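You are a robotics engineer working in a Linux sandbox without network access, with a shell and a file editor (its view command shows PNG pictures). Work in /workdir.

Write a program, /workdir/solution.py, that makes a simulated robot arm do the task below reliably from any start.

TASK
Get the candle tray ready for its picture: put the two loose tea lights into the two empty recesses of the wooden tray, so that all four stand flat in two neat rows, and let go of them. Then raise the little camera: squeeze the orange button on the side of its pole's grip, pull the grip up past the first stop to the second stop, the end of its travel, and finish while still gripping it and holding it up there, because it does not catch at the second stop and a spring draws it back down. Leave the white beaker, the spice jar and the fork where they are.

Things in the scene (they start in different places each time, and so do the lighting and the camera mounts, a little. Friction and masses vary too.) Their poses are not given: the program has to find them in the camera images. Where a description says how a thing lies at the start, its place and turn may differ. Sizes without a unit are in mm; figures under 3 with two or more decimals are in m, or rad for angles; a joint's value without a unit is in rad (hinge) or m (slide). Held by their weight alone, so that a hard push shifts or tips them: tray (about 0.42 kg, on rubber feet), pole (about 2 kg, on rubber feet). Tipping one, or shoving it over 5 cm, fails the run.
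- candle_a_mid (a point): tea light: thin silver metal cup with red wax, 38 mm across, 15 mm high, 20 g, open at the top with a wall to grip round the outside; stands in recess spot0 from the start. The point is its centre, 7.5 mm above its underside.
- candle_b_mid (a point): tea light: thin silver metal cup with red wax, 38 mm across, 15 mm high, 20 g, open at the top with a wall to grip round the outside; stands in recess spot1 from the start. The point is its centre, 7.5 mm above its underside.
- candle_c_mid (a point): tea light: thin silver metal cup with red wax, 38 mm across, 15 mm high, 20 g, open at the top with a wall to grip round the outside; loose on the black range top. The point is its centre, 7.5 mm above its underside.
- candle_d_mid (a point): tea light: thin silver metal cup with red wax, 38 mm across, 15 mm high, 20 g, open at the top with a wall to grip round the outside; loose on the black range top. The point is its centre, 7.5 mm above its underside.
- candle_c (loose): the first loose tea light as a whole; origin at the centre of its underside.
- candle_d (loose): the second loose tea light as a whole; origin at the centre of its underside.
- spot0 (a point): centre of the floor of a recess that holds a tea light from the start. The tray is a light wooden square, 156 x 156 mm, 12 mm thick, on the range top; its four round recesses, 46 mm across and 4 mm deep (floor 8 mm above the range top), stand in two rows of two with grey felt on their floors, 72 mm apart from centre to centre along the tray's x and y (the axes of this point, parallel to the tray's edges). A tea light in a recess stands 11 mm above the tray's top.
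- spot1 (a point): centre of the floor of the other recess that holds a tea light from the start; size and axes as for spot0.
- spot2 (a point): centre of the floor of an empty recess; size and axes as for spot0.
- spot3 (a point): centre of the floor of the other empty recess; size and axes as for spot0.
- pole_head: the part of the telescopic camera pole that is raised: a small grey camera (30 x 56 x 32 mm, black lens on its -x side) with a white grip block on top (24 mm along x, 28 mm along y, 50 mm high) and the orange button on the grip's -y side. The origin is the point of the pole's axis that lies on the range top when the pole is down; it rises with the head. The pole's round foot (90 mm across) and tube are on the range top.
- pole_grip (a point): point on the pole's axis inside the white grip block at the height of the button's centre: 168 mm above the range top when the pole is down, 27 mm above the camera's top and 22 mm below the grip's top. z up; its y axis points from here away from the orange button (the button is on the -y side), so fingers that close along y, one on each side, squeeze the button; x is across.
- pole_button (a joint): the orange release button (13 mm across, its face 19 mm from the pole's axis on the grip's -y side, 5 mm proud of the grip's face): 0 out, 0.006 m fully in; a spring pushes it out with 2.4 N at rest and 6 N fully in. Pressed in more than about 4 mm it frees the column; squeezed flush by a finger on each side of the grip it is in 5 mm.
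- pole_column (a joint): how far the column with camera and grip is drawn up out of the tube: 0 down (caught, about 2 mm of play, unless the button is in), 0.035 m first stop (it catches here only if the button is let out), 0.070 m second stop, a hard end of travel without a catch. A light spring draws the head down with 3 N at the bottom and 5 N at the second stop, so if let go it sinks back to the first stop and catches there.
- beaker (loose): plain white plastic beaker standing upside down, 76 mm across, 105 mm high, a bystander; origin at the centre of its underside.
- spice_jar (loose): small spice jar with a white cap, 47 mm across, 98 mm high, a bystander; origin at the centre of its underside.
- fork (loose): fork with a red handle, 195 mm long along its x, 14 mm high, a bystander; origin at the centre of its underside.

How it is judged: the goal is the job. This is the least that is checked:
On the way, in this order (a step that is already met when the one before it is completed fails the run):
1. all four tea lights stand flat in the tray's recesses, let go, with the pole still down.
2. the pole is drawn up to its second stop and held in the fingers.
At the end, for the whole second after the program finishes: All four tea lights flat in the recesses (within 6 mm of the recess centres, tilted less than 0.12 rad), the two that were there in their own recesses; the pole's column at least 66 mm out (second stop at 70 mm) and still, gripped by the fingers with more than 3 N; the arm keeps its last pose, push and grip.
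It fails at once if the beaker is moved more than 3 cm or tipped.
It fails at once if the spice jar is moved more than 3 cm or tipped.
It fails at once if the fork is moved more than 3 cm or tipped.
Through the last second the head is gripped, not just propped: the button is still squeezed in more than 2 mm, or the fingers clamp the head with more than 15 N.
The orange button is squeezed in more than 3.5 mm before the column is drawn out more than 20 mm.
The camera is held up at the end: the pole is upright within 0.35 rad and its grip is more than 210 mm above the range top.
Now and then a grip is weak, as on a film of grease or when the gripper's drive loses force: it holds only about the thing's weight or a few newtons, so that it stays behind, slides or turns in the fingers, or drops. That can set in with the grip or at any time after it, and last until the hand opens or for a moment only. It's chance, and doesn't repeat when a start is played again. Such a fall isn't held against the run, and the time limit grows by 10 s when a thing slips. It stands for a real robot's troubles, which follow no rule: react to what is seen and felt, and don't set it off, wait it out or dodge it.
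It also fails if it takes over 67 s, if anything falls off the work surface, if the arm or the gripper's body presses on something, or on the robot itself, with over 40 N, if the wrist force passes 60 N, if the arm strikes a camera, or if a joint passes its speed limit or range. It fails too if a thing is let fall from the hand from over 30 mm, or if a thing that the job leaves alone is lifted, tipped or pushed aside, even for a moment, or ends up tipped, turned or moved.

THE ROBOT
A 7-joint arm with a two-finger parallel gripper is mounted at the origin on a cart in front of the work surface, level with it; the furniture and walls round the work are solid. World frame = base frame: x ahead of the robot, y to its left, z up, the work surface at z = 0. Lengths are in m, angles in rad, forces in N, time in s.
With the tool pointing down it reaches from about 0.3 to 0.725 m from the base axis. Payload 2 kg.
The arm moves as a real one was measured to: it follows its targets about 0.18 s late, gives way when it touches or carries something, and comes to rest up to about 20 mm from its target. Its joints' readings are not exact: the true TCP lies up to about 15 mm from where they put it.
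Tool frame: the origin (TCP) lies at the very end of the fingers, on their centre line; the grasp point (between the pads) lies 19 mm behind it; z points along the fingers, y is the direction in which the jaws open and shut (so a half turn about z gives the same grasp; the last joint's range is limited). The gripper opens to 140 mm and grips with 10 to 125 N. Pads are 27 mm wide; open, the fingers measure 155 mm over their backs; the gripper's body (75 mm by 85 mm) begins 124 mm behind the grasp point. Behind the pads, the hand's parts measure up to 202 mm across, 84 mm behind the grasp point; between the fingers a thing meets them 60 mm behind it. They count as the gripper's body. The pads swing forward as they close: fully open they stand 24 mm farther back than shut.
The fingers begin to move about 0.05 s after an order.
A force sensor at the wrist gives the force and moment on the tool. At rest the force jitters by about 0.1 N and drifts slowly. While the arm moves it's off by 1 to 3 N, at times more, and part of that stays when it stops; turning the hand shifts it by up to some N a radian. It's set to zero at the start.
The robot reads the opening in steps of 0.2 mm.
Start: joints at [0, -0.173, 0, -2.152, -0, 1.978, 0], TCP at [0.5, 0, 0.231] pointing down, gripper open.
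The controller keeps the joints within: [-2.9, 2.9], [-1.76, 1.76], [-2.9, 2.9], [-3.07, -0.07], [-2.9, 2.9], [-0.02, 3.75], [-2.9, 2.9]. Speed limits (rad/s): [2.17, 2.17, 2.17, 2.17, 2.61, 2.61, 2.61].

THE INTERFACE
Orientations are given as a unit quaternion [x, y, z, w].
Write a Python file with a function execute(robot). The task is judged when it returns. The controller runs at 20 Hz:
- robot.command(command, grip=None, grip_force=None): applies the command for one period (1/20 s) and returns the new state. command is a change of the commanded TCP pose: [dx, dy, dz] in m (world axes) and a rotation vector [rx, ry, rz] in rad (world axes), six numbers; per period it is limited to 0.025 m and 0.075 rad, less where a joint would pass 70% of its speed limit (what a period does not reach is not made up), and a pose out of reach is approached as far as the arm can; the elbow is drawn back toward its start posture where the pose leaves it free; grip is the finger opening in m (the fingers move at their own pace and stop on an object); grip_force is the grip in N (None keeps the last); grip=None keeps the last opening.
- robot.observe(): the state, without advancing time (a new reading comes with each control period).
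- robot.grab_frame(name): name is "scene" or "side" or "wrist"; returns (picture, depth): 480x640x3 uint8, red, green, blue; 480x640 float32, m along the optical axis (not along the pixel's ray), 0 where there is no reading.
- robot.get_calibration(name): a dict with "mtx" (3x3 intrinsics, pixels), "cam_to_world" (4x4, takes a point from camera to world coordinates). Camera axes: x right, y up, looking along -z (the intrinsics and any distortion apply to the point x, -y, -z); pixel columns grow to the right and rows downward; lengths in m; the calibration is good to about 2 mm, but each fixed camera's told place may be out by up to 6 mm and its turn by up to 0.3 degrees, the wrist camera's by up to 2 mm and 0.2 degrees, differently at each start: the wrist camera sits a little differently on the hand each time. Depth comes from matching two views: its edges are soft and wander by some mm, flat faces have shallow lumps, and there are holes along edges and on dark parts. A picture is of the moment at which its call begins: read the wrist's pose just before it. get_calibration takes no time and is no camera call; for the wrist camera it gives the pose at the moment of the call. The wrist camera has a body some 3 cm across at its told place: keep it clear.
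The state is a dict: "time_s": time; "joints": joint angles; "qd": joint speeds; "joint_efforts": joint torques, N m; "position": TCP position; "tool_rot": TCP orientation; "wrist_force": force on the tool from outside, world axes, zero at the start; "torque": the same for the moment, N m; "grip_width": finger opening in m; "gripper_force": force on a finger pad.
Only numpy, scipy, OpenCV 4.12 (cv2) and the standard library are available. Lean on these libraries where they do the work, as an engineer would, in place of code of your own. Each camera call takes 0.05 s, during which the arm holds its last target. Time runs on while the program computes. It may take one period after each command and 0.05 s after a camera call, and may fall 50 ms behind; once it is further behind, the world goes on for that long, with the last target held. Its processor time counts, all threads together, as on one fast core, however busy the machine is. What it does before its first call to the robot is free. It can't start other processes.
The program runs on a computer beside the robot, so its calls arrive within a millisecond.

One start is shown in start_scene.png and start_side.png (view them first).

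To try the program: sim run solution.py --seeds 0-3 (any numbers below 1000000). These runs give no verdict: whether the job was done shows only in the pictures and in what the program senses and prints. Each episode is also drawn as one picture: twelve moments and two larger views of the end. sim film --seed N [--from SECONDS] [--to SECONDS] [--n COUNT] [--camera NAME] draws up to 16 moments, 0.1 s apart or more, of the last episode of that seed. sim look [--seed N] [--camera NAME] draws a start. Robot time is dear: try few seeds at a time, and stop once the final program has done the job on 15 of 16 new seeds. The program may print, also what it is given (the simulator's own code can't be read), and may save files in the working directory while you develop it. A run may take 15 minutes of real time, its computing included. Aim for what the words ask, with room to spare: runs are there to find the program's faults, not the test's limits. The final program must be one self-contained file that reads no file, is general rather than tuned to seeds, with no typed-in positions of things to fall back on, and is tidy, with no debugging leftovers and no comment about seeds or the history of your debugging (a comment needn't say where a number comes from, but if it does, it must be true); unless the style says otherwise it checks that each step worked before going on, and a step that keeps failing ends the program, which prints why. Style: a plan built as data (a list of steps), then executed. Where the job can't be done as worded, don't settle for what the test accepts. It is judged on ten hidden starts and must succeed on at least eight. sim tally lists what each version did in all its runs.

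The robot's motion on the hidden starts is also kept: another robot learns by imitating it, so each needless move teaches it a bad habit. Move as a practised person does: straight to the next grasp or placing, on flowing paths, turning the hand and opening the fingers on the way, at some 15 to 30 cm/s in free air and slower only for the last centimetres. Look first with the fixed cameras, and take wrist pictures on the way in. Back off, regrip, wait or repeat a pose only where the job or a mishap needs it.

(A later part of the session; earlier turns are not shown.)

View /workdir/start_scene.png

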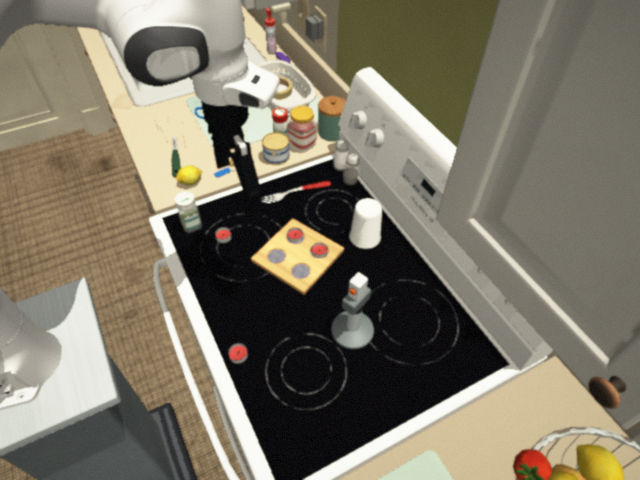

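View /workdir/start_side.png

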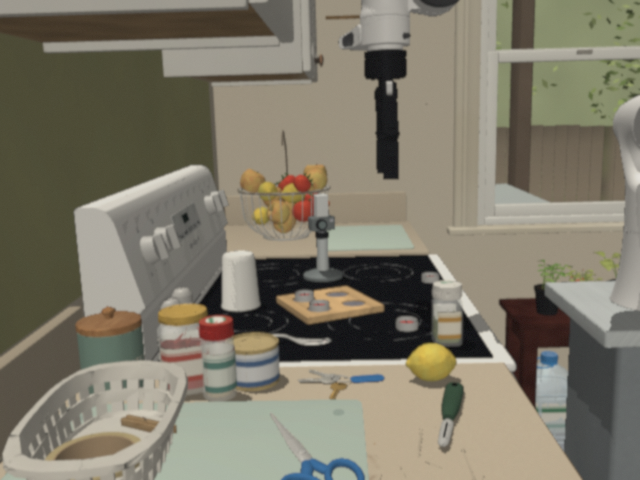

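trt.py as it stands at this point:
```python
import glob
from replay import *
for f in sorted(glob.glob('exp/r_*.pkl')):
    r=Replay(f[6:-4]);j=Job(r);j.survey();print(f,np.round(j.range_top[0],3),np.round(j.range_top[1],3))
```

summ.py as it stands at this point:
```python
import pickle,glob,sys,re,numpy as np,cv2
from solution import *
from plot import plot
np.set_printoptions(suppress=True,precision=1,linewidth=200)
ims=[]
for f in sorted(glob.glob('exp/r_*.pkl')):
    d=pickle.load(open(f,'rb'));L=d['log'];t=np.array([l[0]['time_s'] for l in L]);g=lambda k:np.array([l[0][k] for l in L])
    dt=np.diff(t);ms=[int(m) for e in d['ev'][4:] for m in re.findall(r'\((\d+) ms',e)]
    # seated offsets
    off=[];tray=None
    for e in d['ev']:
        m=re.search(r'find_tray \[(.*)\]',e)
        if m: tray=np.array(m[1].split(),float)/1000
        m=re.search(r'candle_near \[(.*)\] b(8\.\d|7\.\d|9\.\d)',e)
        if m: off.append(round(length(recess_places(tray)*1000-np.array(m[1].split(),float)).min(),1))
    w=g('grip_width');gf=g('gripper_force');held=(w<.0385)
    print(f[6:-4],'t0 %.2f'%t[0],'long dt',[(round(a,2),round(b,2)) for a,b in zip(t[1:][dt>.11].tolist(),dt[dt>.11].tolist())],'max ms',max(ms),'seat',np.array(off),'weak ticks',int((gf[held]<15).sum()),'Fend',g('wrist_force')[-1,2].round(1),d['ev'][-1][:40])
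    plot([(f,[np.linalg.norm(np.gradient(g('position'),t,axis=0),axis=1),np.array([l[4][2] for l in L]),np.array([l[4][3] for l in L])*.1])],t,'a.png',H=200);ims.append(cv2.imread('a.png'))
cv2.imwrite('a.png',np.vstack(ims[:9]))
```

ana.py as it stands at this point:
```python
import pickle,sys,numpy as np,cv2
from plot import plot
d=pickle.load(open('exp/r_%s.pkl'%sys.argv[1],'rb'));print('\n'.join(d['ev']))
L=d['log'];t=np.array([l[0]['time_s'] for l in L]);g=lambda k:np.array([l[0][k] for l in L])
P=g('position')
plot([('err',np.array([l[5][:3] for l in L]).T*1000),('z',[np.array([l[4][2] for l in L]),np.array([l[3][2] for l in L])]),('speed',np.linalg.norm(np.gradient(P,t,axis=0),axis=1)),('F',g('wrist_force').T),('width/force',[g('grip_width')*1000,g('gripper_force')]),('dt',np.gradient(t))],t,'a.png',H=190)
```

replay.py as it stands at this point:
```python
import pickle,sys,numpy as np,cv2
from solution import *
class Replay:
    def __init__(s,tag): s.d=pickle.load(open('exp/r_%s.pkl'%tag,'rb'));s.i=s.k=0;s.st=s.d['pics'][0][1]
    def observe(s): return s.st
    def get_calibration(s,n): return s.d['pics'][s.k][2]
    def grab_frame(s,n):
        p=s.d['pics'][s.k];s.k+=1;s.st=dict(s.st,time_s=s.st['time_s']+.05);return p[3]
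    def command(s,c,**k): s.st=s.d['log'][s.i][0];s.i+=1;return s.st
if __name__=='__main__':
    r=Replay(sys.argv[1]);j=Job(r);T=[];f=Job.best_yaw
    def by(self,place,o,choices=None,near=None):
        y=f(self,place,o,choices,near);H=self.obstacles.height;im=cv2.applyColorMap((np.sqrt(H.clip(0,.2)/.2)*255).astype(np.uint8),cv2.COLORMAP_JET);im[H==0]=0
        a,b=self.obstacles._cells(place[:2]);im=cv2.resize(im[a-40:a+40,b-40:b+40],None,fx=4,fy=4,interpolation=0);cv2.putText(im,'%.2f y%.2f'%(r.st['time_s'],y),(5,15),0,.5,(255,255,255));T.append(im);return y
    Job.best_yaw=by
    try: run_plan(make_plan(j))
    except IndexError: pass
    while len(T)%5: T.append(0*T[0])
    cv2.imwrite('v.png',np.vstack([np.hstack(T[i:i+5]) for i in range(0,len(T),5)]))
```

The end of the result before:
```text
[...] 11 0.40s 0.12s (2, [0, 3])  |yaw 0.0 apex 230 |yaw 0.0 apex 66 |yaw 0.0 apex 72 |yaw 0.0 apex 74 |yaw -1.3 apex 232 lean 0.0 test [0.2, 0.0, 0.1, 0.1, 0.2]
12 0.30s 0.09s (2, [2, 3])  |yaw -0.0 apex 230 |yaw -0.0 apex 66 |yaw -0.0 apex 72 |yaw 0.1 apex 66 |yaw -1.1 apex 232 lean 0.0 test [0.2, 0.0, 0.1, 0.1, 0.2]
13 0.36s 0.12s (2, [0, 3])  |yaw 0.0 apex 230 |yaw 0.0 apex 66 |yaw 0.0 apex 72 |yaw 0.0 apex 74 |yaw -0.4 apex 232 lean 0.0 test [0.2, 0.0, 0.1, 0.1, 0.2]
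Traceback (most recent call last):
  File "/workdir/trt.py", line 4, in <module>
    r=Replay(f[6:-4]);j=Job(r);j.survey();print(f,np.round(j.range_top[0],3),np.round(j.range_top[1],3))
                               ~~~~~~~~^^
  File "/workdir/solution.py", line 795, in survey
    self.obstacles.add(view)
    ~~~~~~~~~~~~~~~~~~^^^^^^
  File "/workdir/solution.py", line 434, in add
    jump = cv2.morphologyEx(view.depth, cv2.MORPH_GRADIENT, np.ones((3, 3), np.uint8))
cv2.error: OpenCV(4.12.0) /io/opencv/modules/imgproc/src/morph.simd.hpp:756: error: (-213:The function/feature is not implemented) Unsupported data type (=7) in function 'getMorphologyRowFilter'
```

```bash
cd /workdir && sed -i 's/return p\[3\]$/return p[3][0],p[3][1].astype(np.float32)/' replay.py && python3 trt.py && cat > tl.py <<'E'
import sys,pickle
from replay import *
T=[]
for tag in sys.argv[1:]:
    r=Replay(tag);j=Job(r);j.survey()
    d=r.d;j.obstacles.height=d['height'];j.obstacles.overhead=d['over'];j.obstacles._distances.clear()
    g=d['log'][-1][3].copy();g[2]=.152+.085
    print(tag,g)
    for lean in (-.2,-.1,0,.1,.2):
        lo,up=hand_shape(POLE_OPENING,j.camera,lean)
        e=np.array([[0,0,0,5.]]);e2=np.array([[0,0,0,-5.]])
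        print(lean,3e3*j.obstacles.shortfall(g[None],(lo,up),.025,0.),3e3*j.obstacles.shortfall(g[None],(lo,e2),.025,0.))
    ob=j.obstacles;im=cv2.applyColorMap((np.sqrt(ob.height.clip(0,.3)/.3)*255).astype(np.uint8),cv2.COLORMAP_JET);im[ob.height==0]=0
    o=cv2.applyColorMap((((ob.overhead.clip(.35,.75)-.35)/.4)*255).astype(np.uint8),cv2.COLORMAP_JET);o[ob.overhead>.75]=0
    a,b=ob._cells(g[:2])
    for i in (im,o):cv2.circle(i,(int(b),int(a)),12,(255,255,255))
    T.append(cv2.resize(np.hstack([im,o]),None,fx=2,fy=2,interpolation=0))
cv2.imwrite('v.png',np.vstack(T))
E
python3 tl.py 615_242 640_347
```

View /workdir/v.png

```text
exp/r_508_237.pkl [ 0.617 -0.118  1.564] [0.355 0.256]
exp/r_511_373.pkl [ 0.617 -0.118  1.568] [0.355 0.256]
exp/r_572_252.pkl [ 0.618 -0.118  0.006] [0.256 0.354]
exp/r_610_289.pkl [ 0.62  -0.118  1.568] [0.353 0.256]
exp/r_615_242.pkl [ 0.615 -0.117  1.565] [0.354 0.255]
exp/r_640_347.pkl [ 0.614 -0.118  0.009] [0.257 0.352]
615_242 [ 0.64270405 -0.24019238  0.237       1.72783308]
-0.2 [0.] [0.]
-0.1 [0.] [0.]
0 [0.02429232] [0.]
0.1 [2.25602989] [0.]
0.2 [10.278349] [0.]
640_347 [ 0.60151837 -0.34735614  0.237      -0.99941122]
-0.2 [43.26271791] [0.]
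-0.1 [20.53595042] [0.]
0 [3.84549769] [0.]
0.1 [0.] [0.]
0.2 [0.] [0.]
```

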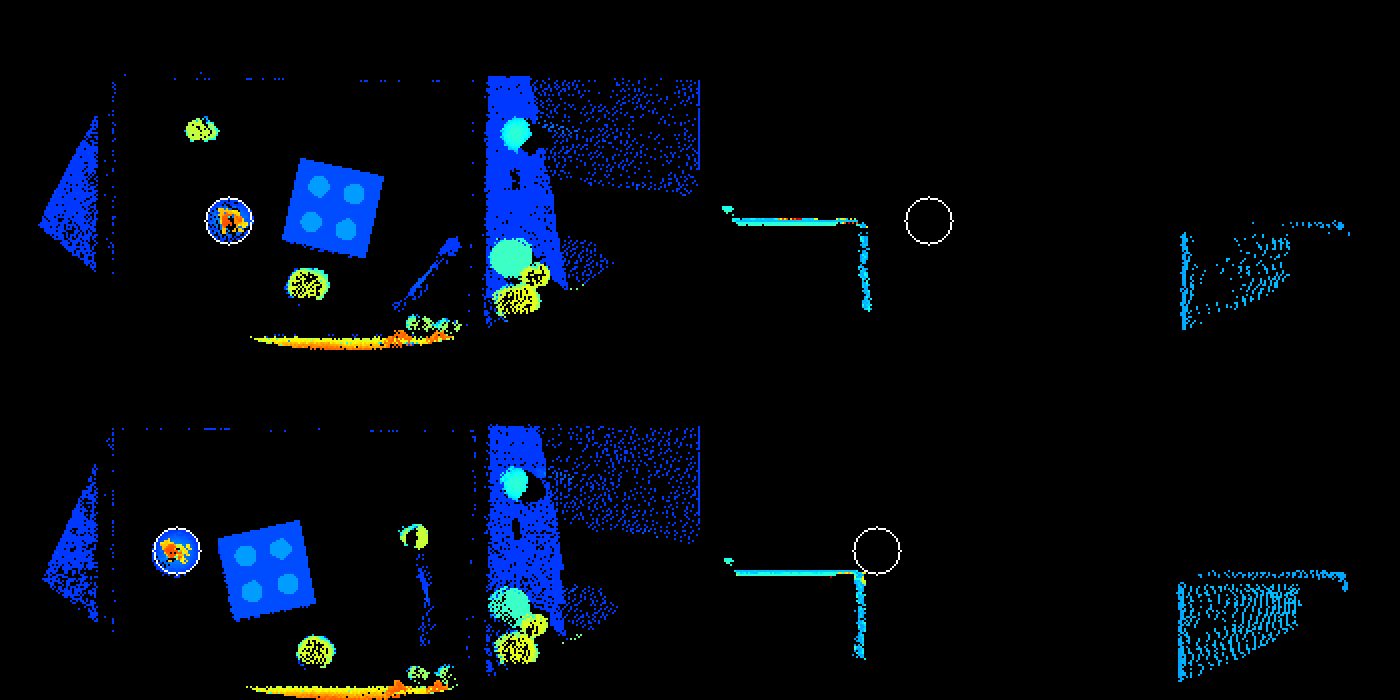

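```bash
cd /workdir && python3 summ.py; cat fault.py
```

View /workdir/a.png

```text
508_237 t0 0.53 long dt [] max ms 132 seat [0.7 0.7] weak ticks 4 Fend -10.8 12.28 raise_pole 
511_373 t0 0.32 long dt [] max ms 44 seat [0.2 0.6] weak ticks 4 Fend -12.4 12.32 raise_pole 
572_252 t0 0.39 long dt [] max ms 41 seat [0.1 1.1] weak ticks 4 Fend -12.1 12.59 raise_pole 
610_289 t0 0.38 long dt [] max ms 42 seat [1.  0.3] weak ticks 4 Fend -11.6 13.18 raise_pole 
615_242 t0 0.42 long dt [] max ms 40 seat [1.  0.7] weak ticks 4 Fend -12.7 12.62 raise_pole 
640_347 t0 0.40 long dt [] max ms 38 seat [0.6 0.1] weak ticks 4 Fend -12.2 12.60 raise_pole 
import sys
kind=sys.argv[1]
s=open('dev.py').read()
s=s.replace("        st=s.r.command(c,**k);","        k=inject(s,k);st=s.r.command(c,**k);")
s=s.replace('st=s.r.command(c,**k);a=','st=spoof(s.r.command(c,**k));a=').replace('def observe(s): return s.r.observe()','def observe(s): return spoof(s.r.observe())')
s+='''
def spoof(st):
    return dict(st,grip_width=.028,gripper_force=40.) if 'grease' in _n['fired'] and _n['left']>0 else st
KIND=%r
_n={'grips':0,'left':0,'fired':set(),'was':False}
def inject(s,k):
    j=s.job;a=j.arm;k=dict(k);held=j.recess is not None
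    if held and not _n['was']: _n['grips']+=1;_n['from']=a.pose
    _n['was']=held
    def fire(name,n,w):
        if name not in _n['fired']: _n['fired'].add(name);_n['left']=n;_n['w']=w;s.ev.append('%%.2f INJECT %%s'%%(a.state['time_s'],name))
    if held:
        togo=length(a.pose[:2]-recess_places(j.tray)[j.recess]);gone=length(a.pose[:2]-_n['from'][:2]);g=_n['grips']
        if KIND=='A':
            if g==1: fire('stay',10,.040)
            if g==3 and gone>.04: fire('mid',4,.041)
        if KIND=='B':
            if g==1 and togo<.05: fire('ontray',4,.041)
            if g==3 and togo<.012: fire('near',4,.041)
        if KIND=='C':
            if g==1 and togo<.085: fire('edge',4,.041)
            if g==3 and togo<.025: fire('rim',4,.041)
        if KIND=='D':
            if g in (1,3) and box_distance(a.pose[:2],j.tray,TRAY_HALF)<(.05 if g==1 else .036) and gone>.02: fire('lean%%d'%%g,4,.041)
    if j.on_pole:
        up=a.pose[2]-.152
        if KIND=='A': fire('pole start',12,.0292)
        if KIND=='B' and up>.045: fire('pole mid',3,.031)
        if KIND=='D': fire('grease',60,.039)
        if KIND=='E' and up>.05: fire('grease',60,.039)
        if KIND=='C' and up>.066: fire('pole top',8,.0292)
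    if k['grip']>.05: _n['left']=0
    if _n['left']>0:
        _n['left']-=1;k['grip']=max(k['grip'],_n['w'])
    return k
'''%kind
open('devf.py','w').write(s)
```

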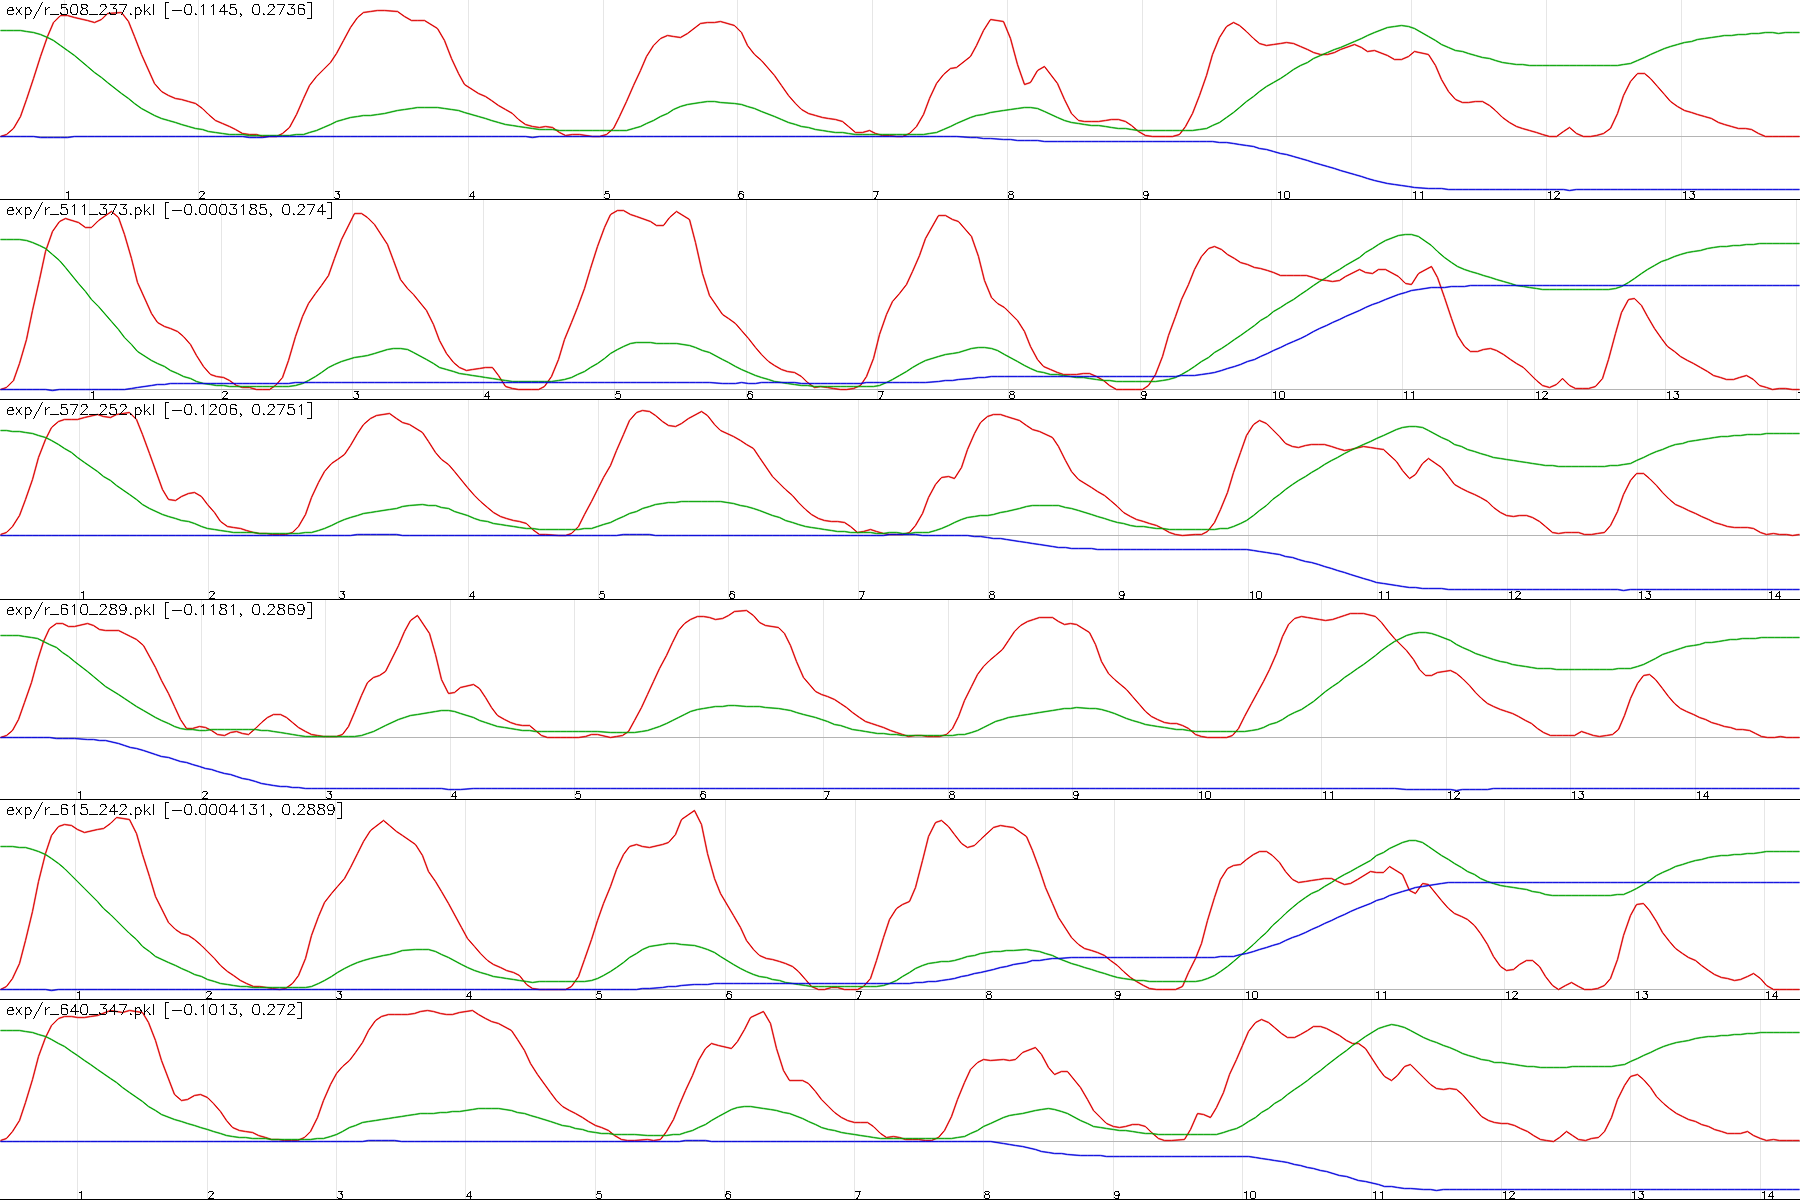

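```bash
cd /workdir && rm -f exp/r_*.pkl && cp dev.py devc.py && cat >> devc.py <<'E'

POLE_TIP_DEPTH=0.012
_rp=Job.recover_pole
def _rp2(self):
    global POLE_TIP_DEPTH
    _rp(self);POLE_TIP_DEPTH=0.038
Job.recover_pole=_rp2
E
sim run devc.py --seeds 35; T=$(ls -t exp/r_*.pkl | head -1); T=${T#exp/r_}; python3 ana.py ${T%.pkl} | tail -32
```

```text
seed 35: ran (18.4 s, 0.2 s of it while the program computed)
  peaks (forces smoothed over 0.04 s; joint_speed as a share of its limit): {'wrist_N': 20.62, 'joint_speed': 0.44}
  printed:
    Failed to draw the pole up to its second stop: the column is caught short of the second stop.
    Done: four tea lights stand in the tray and the camera is held at the second stop.
    after 1 s: top 260.5 dz -0.00 F [ -1.4   0.1 -12.6] w 26.9 f 40.4 lean 0.0
    tag 509_231 end 17.02 sight [0.  0.6]
seed 35 drawn, picture: /workdir/pics/film_45_35.png
1 run
5.42   candle_near [ 523.8 -304.4] b0.1 (15 ms)
5.67   candle_near [ 522.2 -304.8] b0.1 (12 ms)
5.97   candle_near [ 520.9 -305.6] b0.1 (10 ms)
6.58   arrived off [-0.1 -0.7  1.1 -0.9] at [ 520.8 -306.8    5.7   -0.9]
6.88 place_candle 
6.88 travel [ 499.3 -185.9   12.4 -104.8]
6.88   plan_path apex 66 len 197 (19 ms)
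7.42   candle_near [ 522.5 -299.9] b30.7 (13 ms)
7.42   find_tray [ 506.8 -138.1  560.7] (35 ms)
7.67   candle_near [ 516.6 -257.9] b49.2 (14 ms)
7.67   find_tray [ 507.6 -138.1  559.9] (37 ms)
8.07   candle_near [ 499.4 -196. ] b43.7 (14 ms)
8.07   find_tray [ 509.  -137.6  562.2] (32 ms)
8.68   arrived off [-0.1 -0.6  1.6  3.8] at [ 497.4 -188.4   13.9 -100.9]
8.88   candle_near [ 497.6 -187.6] b8.4 (16 ms)
8.88 grip_pole 
8.88 travel [  683.3  -240.6   177.3 -1144.9]
8.88   plan_path apex 231 len 369 (19 ms)
10.28   find_pole None (21 ms)
10.57   find_pole [ 682.2 -236.9] yaw -65.4 top 190.3 (25 ms)
10.88   find_pole [ 681.4 -237.1] yaw -65.5 top 190.3 (24 ms)
11.53   arrived off [-0.3  0.3  1.4  0.4] at [  680.6  -237.    179.7 -1142.9]
11.88 raise_pole 
12.18 FAIL raise_pole the column is caught short of the second stop
12.18 recover_pole 
12.93   find_pole [ 667.8 -231.1] yaw -65.0 top 190.2 (30 ms)
12.93 grip_pole 
12.93 travel [  667.3  -231.3   152.2 -1134.8]
12.93   plan_path apex 181 len 31 (2 ms)
13.03   find_pole [ 667.7 -231. ] yaw -64.8 top 190.3 (34 ms)
13.93   arrived off [ 0.8 -0.5  1.2  0.6] at [  668.   -231.7   153.5 -1130.9]
14.28 raise_pole
```

```bash
cd /workdir && awk 'length>120' solution.py | wc -l; wc -l solution.py; md5sum solution.py; sim run solution.py --seeds 100-103
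```

```text
0
1205 solution.py
ab7f889ee0506797a76274536fc7aa97  solution.py
seed 100: ran (16.15 s, 0.25 s of it while the program computed)
  peaks (forces smoothed over 0.04 s; joint_speed as a share of its limit): {'wrist_N': 12.21, 'joint_speed': 0.38}
  printed:
    Done: four tea lights stand in the tray and the camera is held at the second stop.
seed 101: ran (16.46 s, 0.21 s of it while the program computed)
  peaks (forces smoothed over 0.04 s; joint_speed as a share of its limit): {'wrist_N': 11.34, 'joint_speed': 0.3}
  printed:
    Done: four tea lights stand in the tray and the camera is held at the second stop.
seed 102: ran (15.6 s, 0.15 s of it while the program computed)
  peaks (forces smoothed over 0.04 s; joint_speed as a share of its limit): {'wrist_N': 13.42, 'joint_speed': 0.49}
  printed:
    Done: four tea lights stand in the tray and the camera is held at the second stop.
seed 103: ran (16.69 s, 0.19 s of it while the program computed)
  peaks (forces smoothed over 0.04 s; joint_speed as a share of its limit): {'wrist_N': 12.81, 'joint_speed': 0.4}
  printed:
    Done: four tea lights stand in the tray and the camera is held at the second stop.
seed 100 drawn, picture: /workdir/pics/film_49_100.png
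seed 101 drawn, picture: /workdir/pics/film_49_101.png
seed 102 drawn, picture: /workdir/pics/film_49_102.png
seed 103 drawn, picture: /workdir/pics/film_49_103.png
4 run
```

View /workdir/pics/film_49_100.png

View /workdir/pics/film_49_103.png

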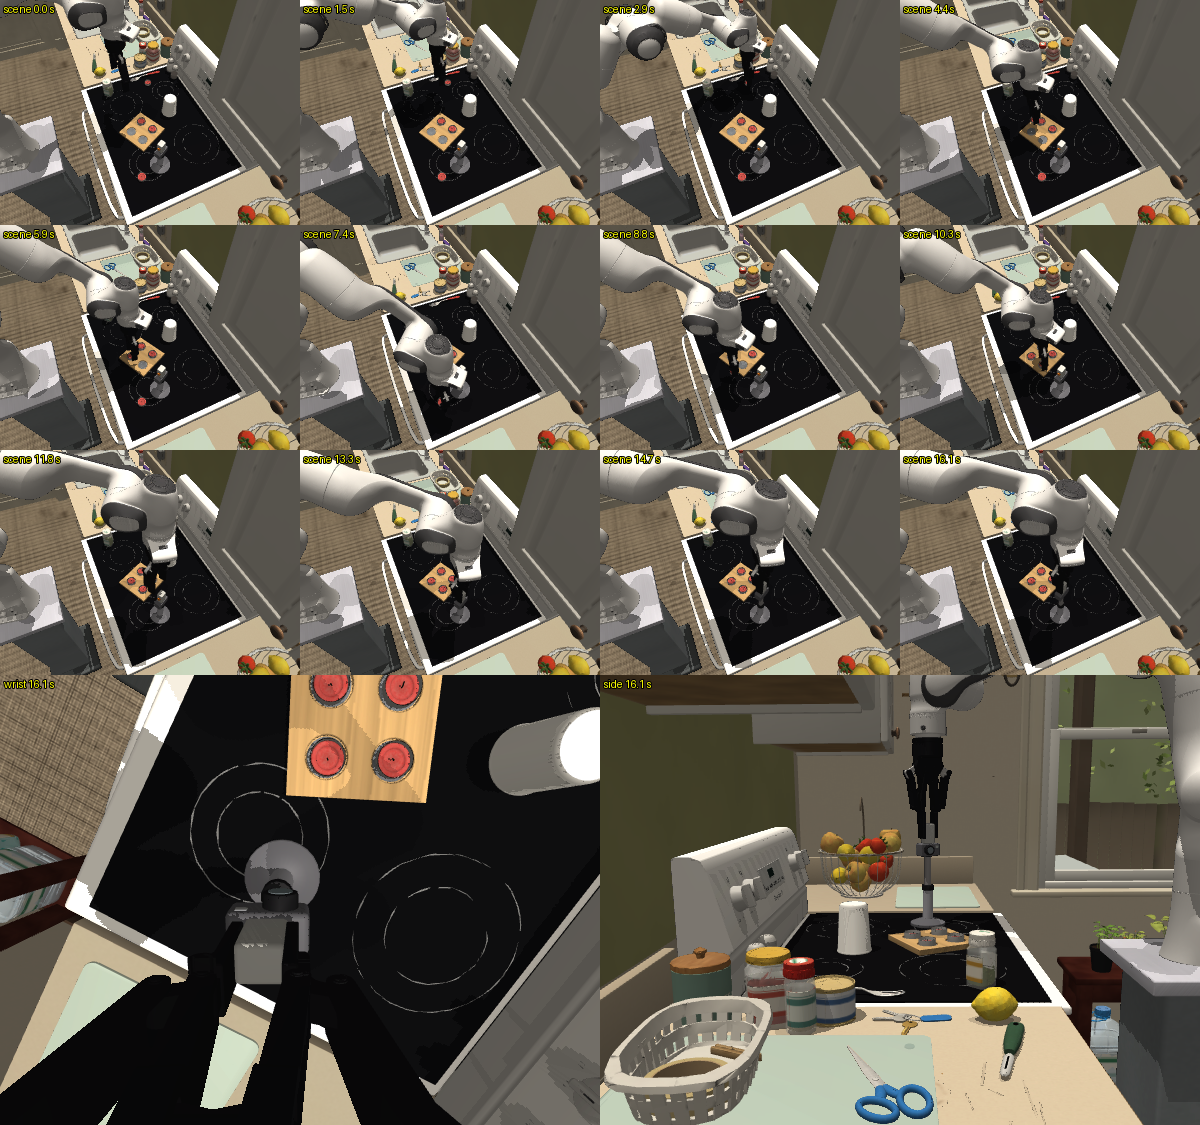

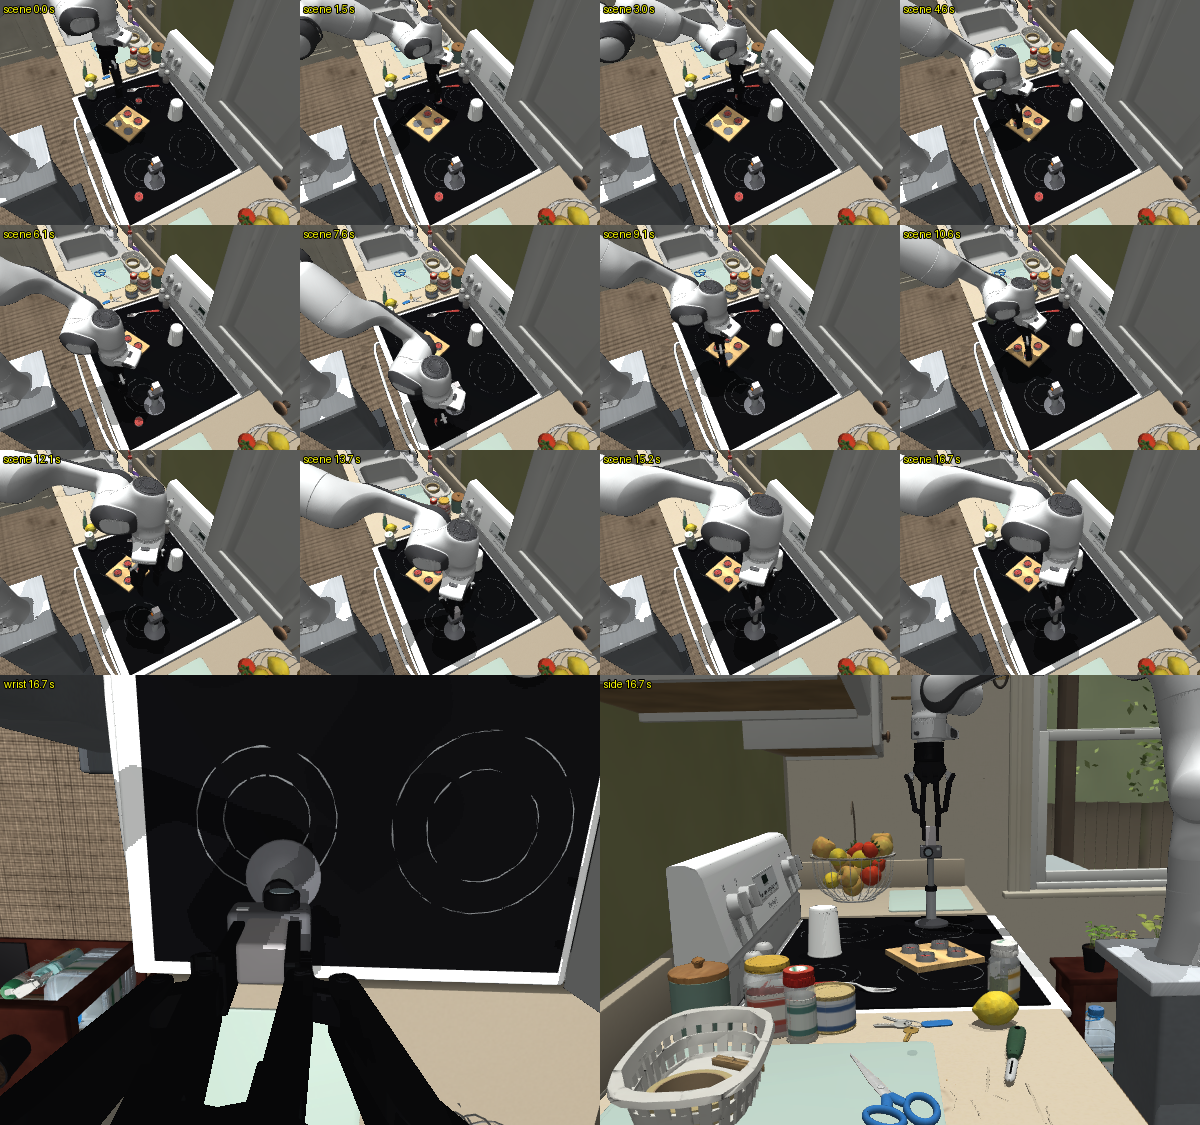

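```bash
cd /workdir && sim run solution.py --seeds 104-109
```

```text
seed 104: ran (15.32 s, 0.22 s of it while the program computed)
  peaks (forces smoothed over 0.04 s; joint_speed as a share of its limit): {'wrist_N': 12.31, 'joint_speed': 0.33}
  printed:
    Done: four tea lights stand in the tray and the camera is held at the second stop.
seed 105: ran (16.45 s, 0.2 s of it while the program computed)
  peaks (forces smoothed over 0.04 s; joint_speed as a share of its limit): {'wrist_N': 12.97, 'joint_speed': 0.44}
  printed:
    Done: four tea lights stand in the tray and the camera is held at the second stop.
seed 106: ran (16.42 s, 0.17 s of it while the program computed)
  peaks (forces smoothed over 0.04 s; joint_speed as a share of its limit): {'wrist_N': 12.23, 'joint_speed': 0.32}
  printed:
    Done: four tea lights stand in the tray and the camera is held at the second stop.
seed 107: ran (16.24 s, 0.24 s of it while the program computed)
  peaks (forces smoothed over 0.04 s; joint_speed as a share of its limit): {'wrist_N': 12.17, 'joint_speed': 0.37}
  printed:
    Done: four tea lights stand in the tray and the camera is held at the second stop.
seed 108: ran (16.11 s, 0.16 s of it while the program computed)
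  peaks (forces smoothed over 0.04 s; joint_speed as a share of its limit): {'wrist_N': 12.59, 'joint_speed': 0.35}
  printed:
    Done: four tea lights stand in the tray and the camera is held at the second stop.
seed 109: ran (15.92 s, 0.17 s of it while the program computed)
  peaks (forces smoothed over 0.04 s; joint_speed as a share of its limit): {'wrist_N': 12.43, 'joint_speed': 0.48}
  printed:
    Done: four tea lights stand in the tray and the camera is held at the second stop.
seed 104 drawn, picture: /workdir/pics/film_55_104.png
seed 105 drawn, picture: /workdir/pics/film_55_105.png
seed 106 drawn, picture: /workdir/pics/film_55_106.png
seed 107 drawn, picture: /workdir/pics/film_55_107.png
seed 108 drawn, picture: /workdir/pics/film_55_108.png
seed 109 drawn, picture: /workdir/pics/film_55_109.png
6 run
```

```bash
cd /workdir && sim run solution.py --seeds 110-115; sim tally | tail -30
```

```text
seed 110: ran (16.11 s, 0.16 s of it while the program computed)
  peaks (forces smoothed over 0.04 s; joint_speed as a share of its limit): {'wrist_N': 12.86, 'joint_speed': 0.38}
  printed:
    Done: four tea lights stand in the tray and the camera is held at the second stop.
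seed 111: ran (16.34 s, 0.19 s of it while the program computed)
  peaks (forces smoothed over 0.04 s; joint_speed as a share of its limit): {'wrist_N': 12.85, 'joint_speed': 0.47}
  printed:
    Done: four tea lights stand in the tray and the camera is held at the second stop.
seed 112: ran (15.97 s, 0.23 s of it while the program computed)
  peaks (forces smoothed over 0.04 s; joint_speed as a share of its limit): {'wrist_N': 12.51, 'joint_speed': 0.35}
  printed:
    Done: four tea lights stand in the tray and the camera is held at the second stop.
seed 113: ran (15.98 s, 0.18 s of it while the program computed)
  peaks (forces smoothed over 0.04 s; joint_speed as a share of its limit): {'wrist_N': 12.86, 'joint_speed': 0.39}
  printed:
    Done: four tea lights stand in the tray and the camera is held at the second stop.
seed 114: ran (16.39 s, 0.19 s of it while the program computed)
  peaks (forces smoothed over 0.04 s; joint_speed as a share of its limit): {'wrist_N': 11.92, 'joint_speed': 0.34}
  printed:
    Done: four tea lights stand in the tray and the camera is held at the second stop.
seed 115: ran (18.71 s, 0.21 s of it while the program computed)
  peaks (forces smoothed over 0.04 s; joint_speed as a share of its limit): {'wrist_N': 11.35, 'joint_speed': 0.51}
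  printed:
    Failed to set the first tea light in its recess: the tea light slipped out of the fingers.
    Done: four tea lights stand in the tray and the camera is held at the second stop.
seed 110 drawn, picture: /workdir/pics/film_61_110.png
seed 111 drawn, picture: /workdir/pics/film_61_111.png
seed 112 drawn, picture: /workdir/pics/film_61_112.png
seed 113 drawn, picture: /workdir/pics/film_61_113.png
seed 114 drawn, picture: /workdir/pics/film_61_114.png
seed 115 drawn, picture: /workdir/pics/film_61_115.png
6 run
versions 1-6: 28 runs
version 7, devf.py: 1 runs, on seeds 0; peak wrist force 12 N, highest fall 51 mm, largest shift of a thing to be left alone 0 mm
version 8, devf.py: 1 runs, on seeds 3; peak wrist force 12 N, highest fall 23 mm, largest shift of a thing to be left alone 0 mm
version 9, devf.py: 1 runs, on seeds 5; peak wrist force 22 N, highest fall 32 mm, largest shift of a thing to be left alone 0 mm
version 10, devf.py: 1 runs, on seeds 20; peak wrist force 12 N, highest fall 26 mm, largest shift of a thing to be left alone 0 mm
version 11, devf.py: 1 runs, on seeds 5; peak wrist force 14 N, highest fall 20 mm, largest shift of a thing to be left alone 0 mm
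version 12, devf.py: 2 runs, on seeds 21-22; peak wrist force 13 N, highest fall 34 mm, largest shift of a thing to be left alone 0 mm
version 13, devf.py: 1 runs, on seeds 23; peak wrist force 13 N, highest fall 0 mm, largest shift of a thing to be left alone 0 mm
version 14, devf.py: 1 runs, on seeds 24; peak wrist force 13 N, highest fall 0 mm, largest shift of a thing to be left alone 0 mm
version 15, devf.py: 1 runs, on seeds 25; peak wrist force 12 N, highest fall 0 mm, largest shift of a thing to be left alone 0 mm
version 16, dev.py: 6 runs, on seeds 30-35; peak wrist force 14 N, highest fall 0 mm, largest shift of a thing to be left alone 0 mm
version 17, devc.py: 1 runs, on seeds 35; peak wrist force 21 N, highest fall 0 mm, largest shift of a thing to be left alone 0 mm
version 18, solution.py as it stands: 16 runs, on seeds 100-115; peak wrist force 13 N, highest fall 1 mm, largest shift of a thing to be left alone 0 mm
```

```bash
cd /workdir && python3 - <<'E'
import glob,cv2,numpy as np
T=[]
for s in range(100,116):
    im=cv2.imread(glob.glob('pics/film_*_%d.png'%s)[0])
    a=cv2.resize(im[450+70:450+190,900+70:900+230],(240,180),interpolation=cv2.INTER_CUBIC);a=np.vstack([a,cv2.resize(im[675:,:600],(240,180),interpolation=cv2.INTER_AREA)])
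    b=im[675+10:675+370,600+210:600+450]
    t=np.hstack([a,b]).copy();cv2.putText(t,str(s),(5,20),0,.7,(0,255,255),2);T.append(t)
cv2.imwrite('v.png',np.vstack([np.hstack(T[i:i+4]) for i in range(0,16,4)]))
E
sim film --seed 115 --from 2 --to 8 --n 16 --camera wrist
```

View /workdir/v.png

```text
picture: /workdir/pics/part_0_115.png
```

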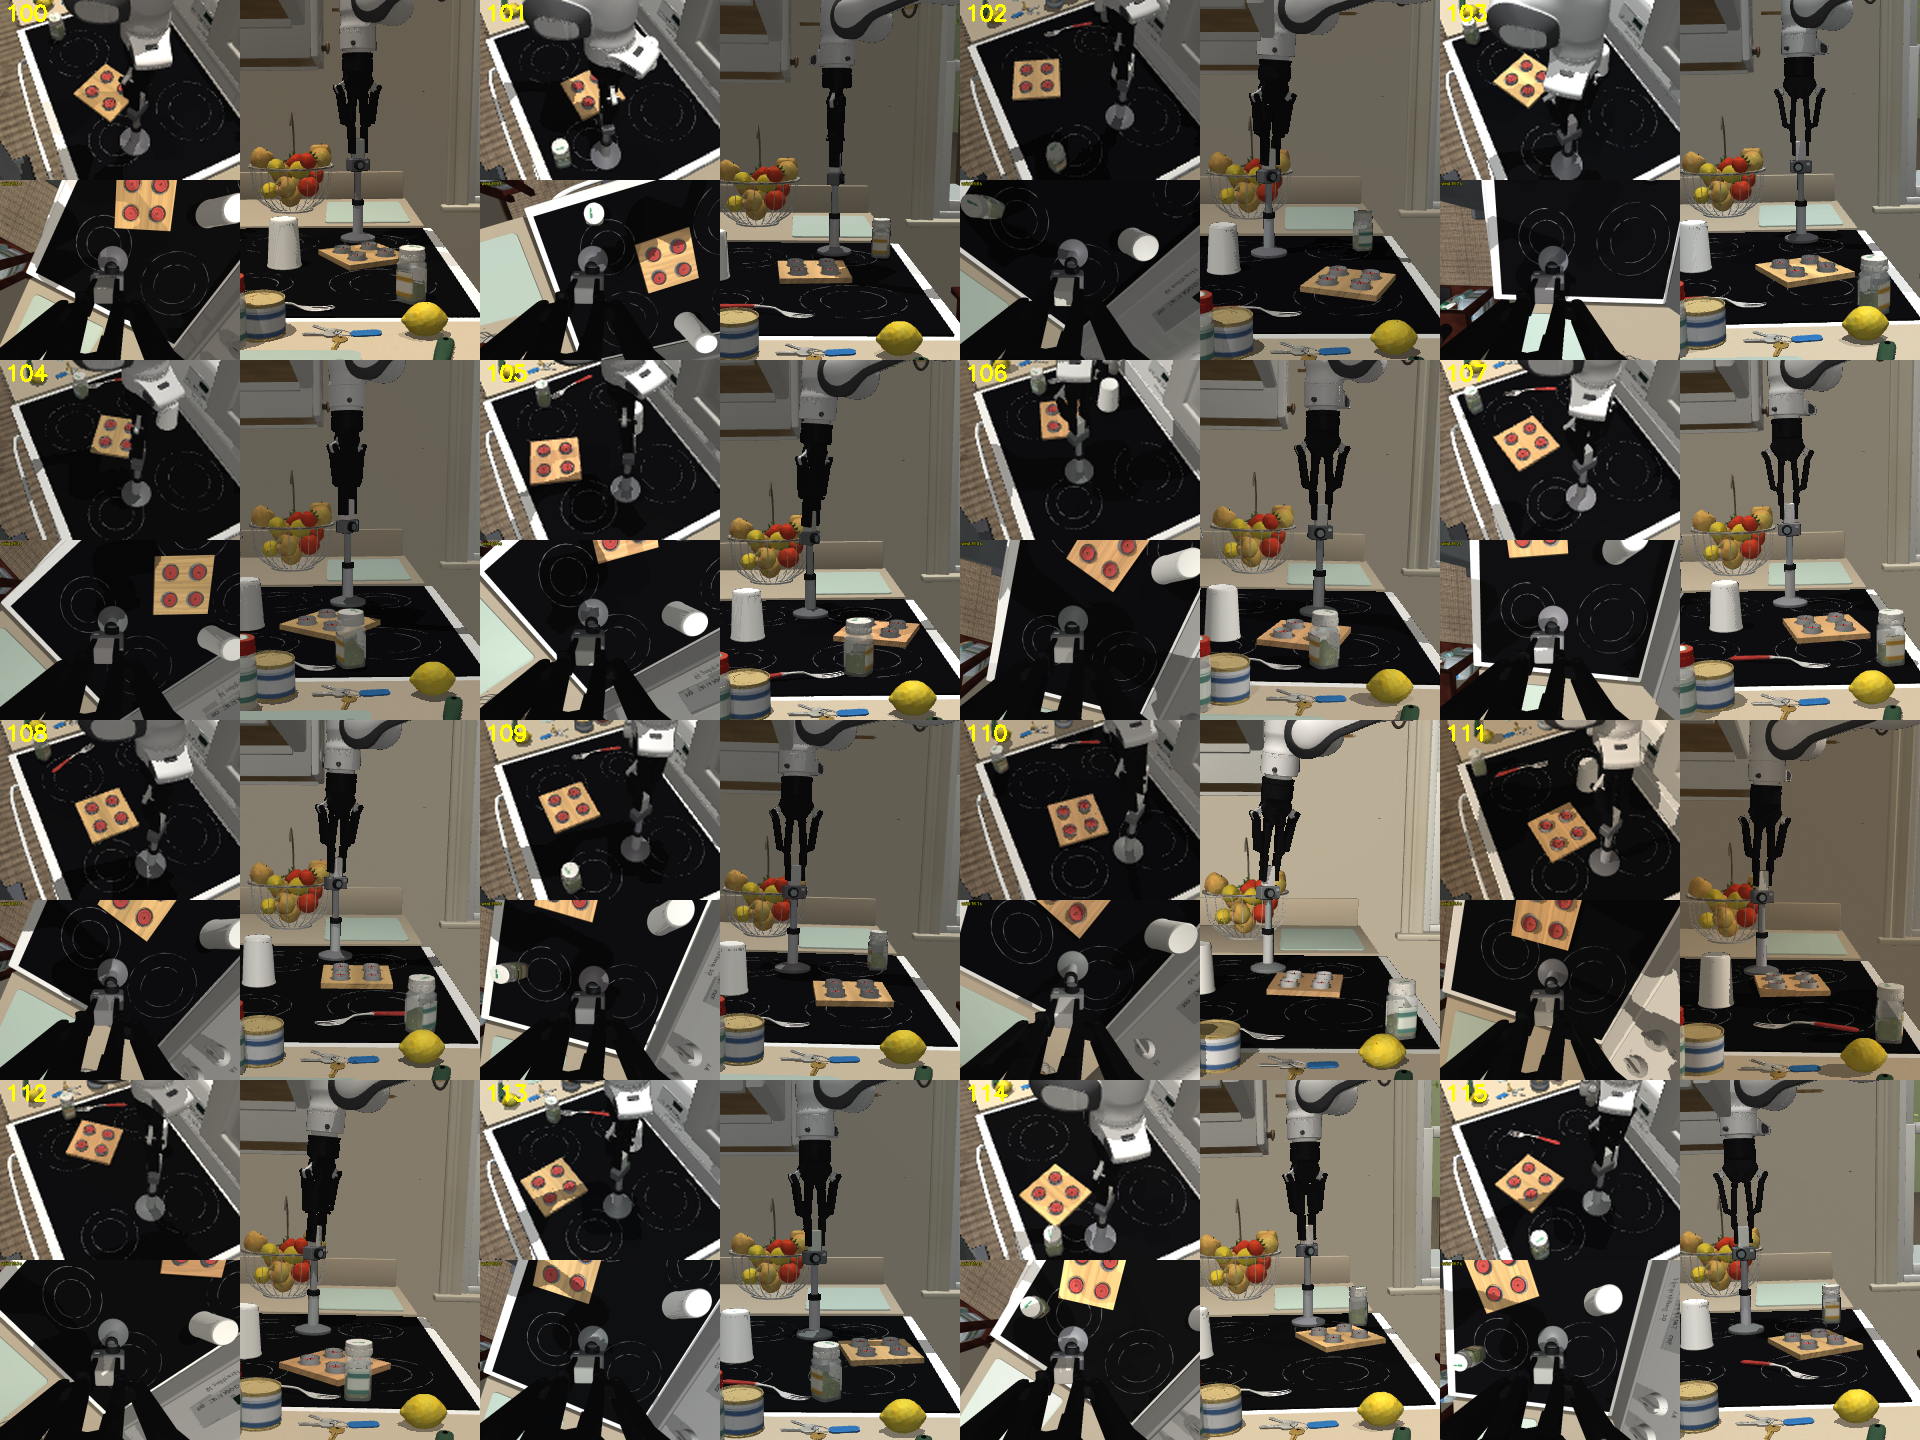

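View /workdir/pics/part_0_115.png

```bash
cd /workdir && md5sum solution.py; grep -n -i -E "seed|debug|pickle|open\(|todo" solution.py; grep -n "print(" solution.py; sim tally | head -8
```

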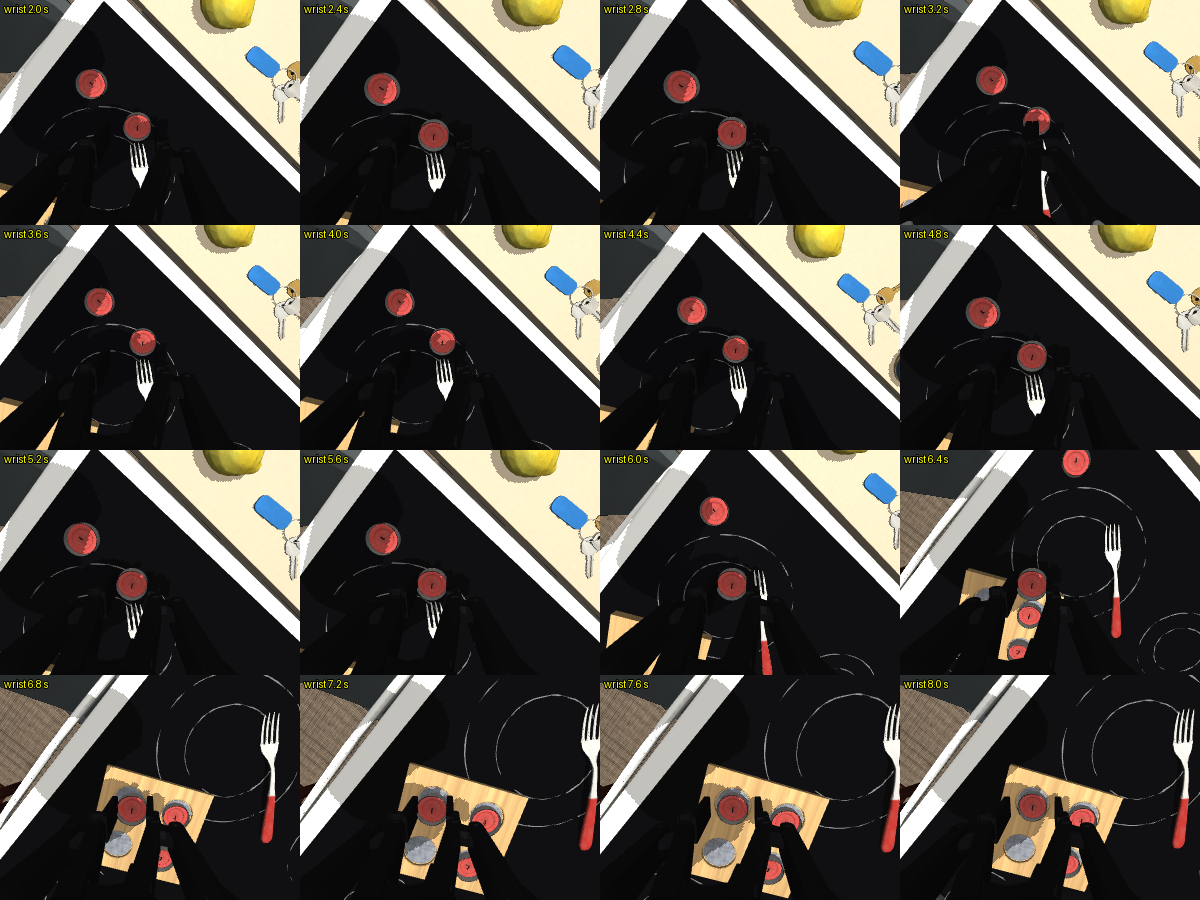

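```text
ab7f889ee0506797a76274536fc7aa97  solution.py
1195:            print(f"Failed to {step.name}: {why}.")
1199:                print(f"Giving up after {failures[step.name]} failed tries to {step.name}.")
1201:    print("Done: four tea lights stand in the tray and the camera is held at the second stop.")
versions 1-6: 28 runs
version 7, devf.py: 1 runs, on seeds 0; peak wrist force 12 N, highest fall 51 mm, largest shift of a thing to be left alone 0 mm
version 8, devf.py: 1 runs, on seeds 3; peak wrist force 12 N, highest fall 23 mm, largest shift of a thing to be left alone 0 mm
version 9, devf.py: 1 runs, on seeds 5; peak wrist force 22 N, highest fall 32 mm, largest shift of a thing to be left alone 0 mm
version 10, devf.py: 1 runs, on seeds 20; peak wrist force 12 N, highest fall 26 mm, largest shift of a thing to be left alone 0 mm
version 11, devf.py: 1 runs, on seeds 5; peak wrist force 14 N, highest fall 20 mm, largest shift of a thing to be left alone 0 mm
version 12, devf.py: 2 runs, on seeds 21-22; peak wrist force 13 N, highest fall 34 mm, largest shift of a thing to be left alone 0 mm
version 13, devf.py: 1 runs, on seeds 23; peak wrist force 13 N, highest fall 0 mm, largest shift of a thing to be left alone 0 mm
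```

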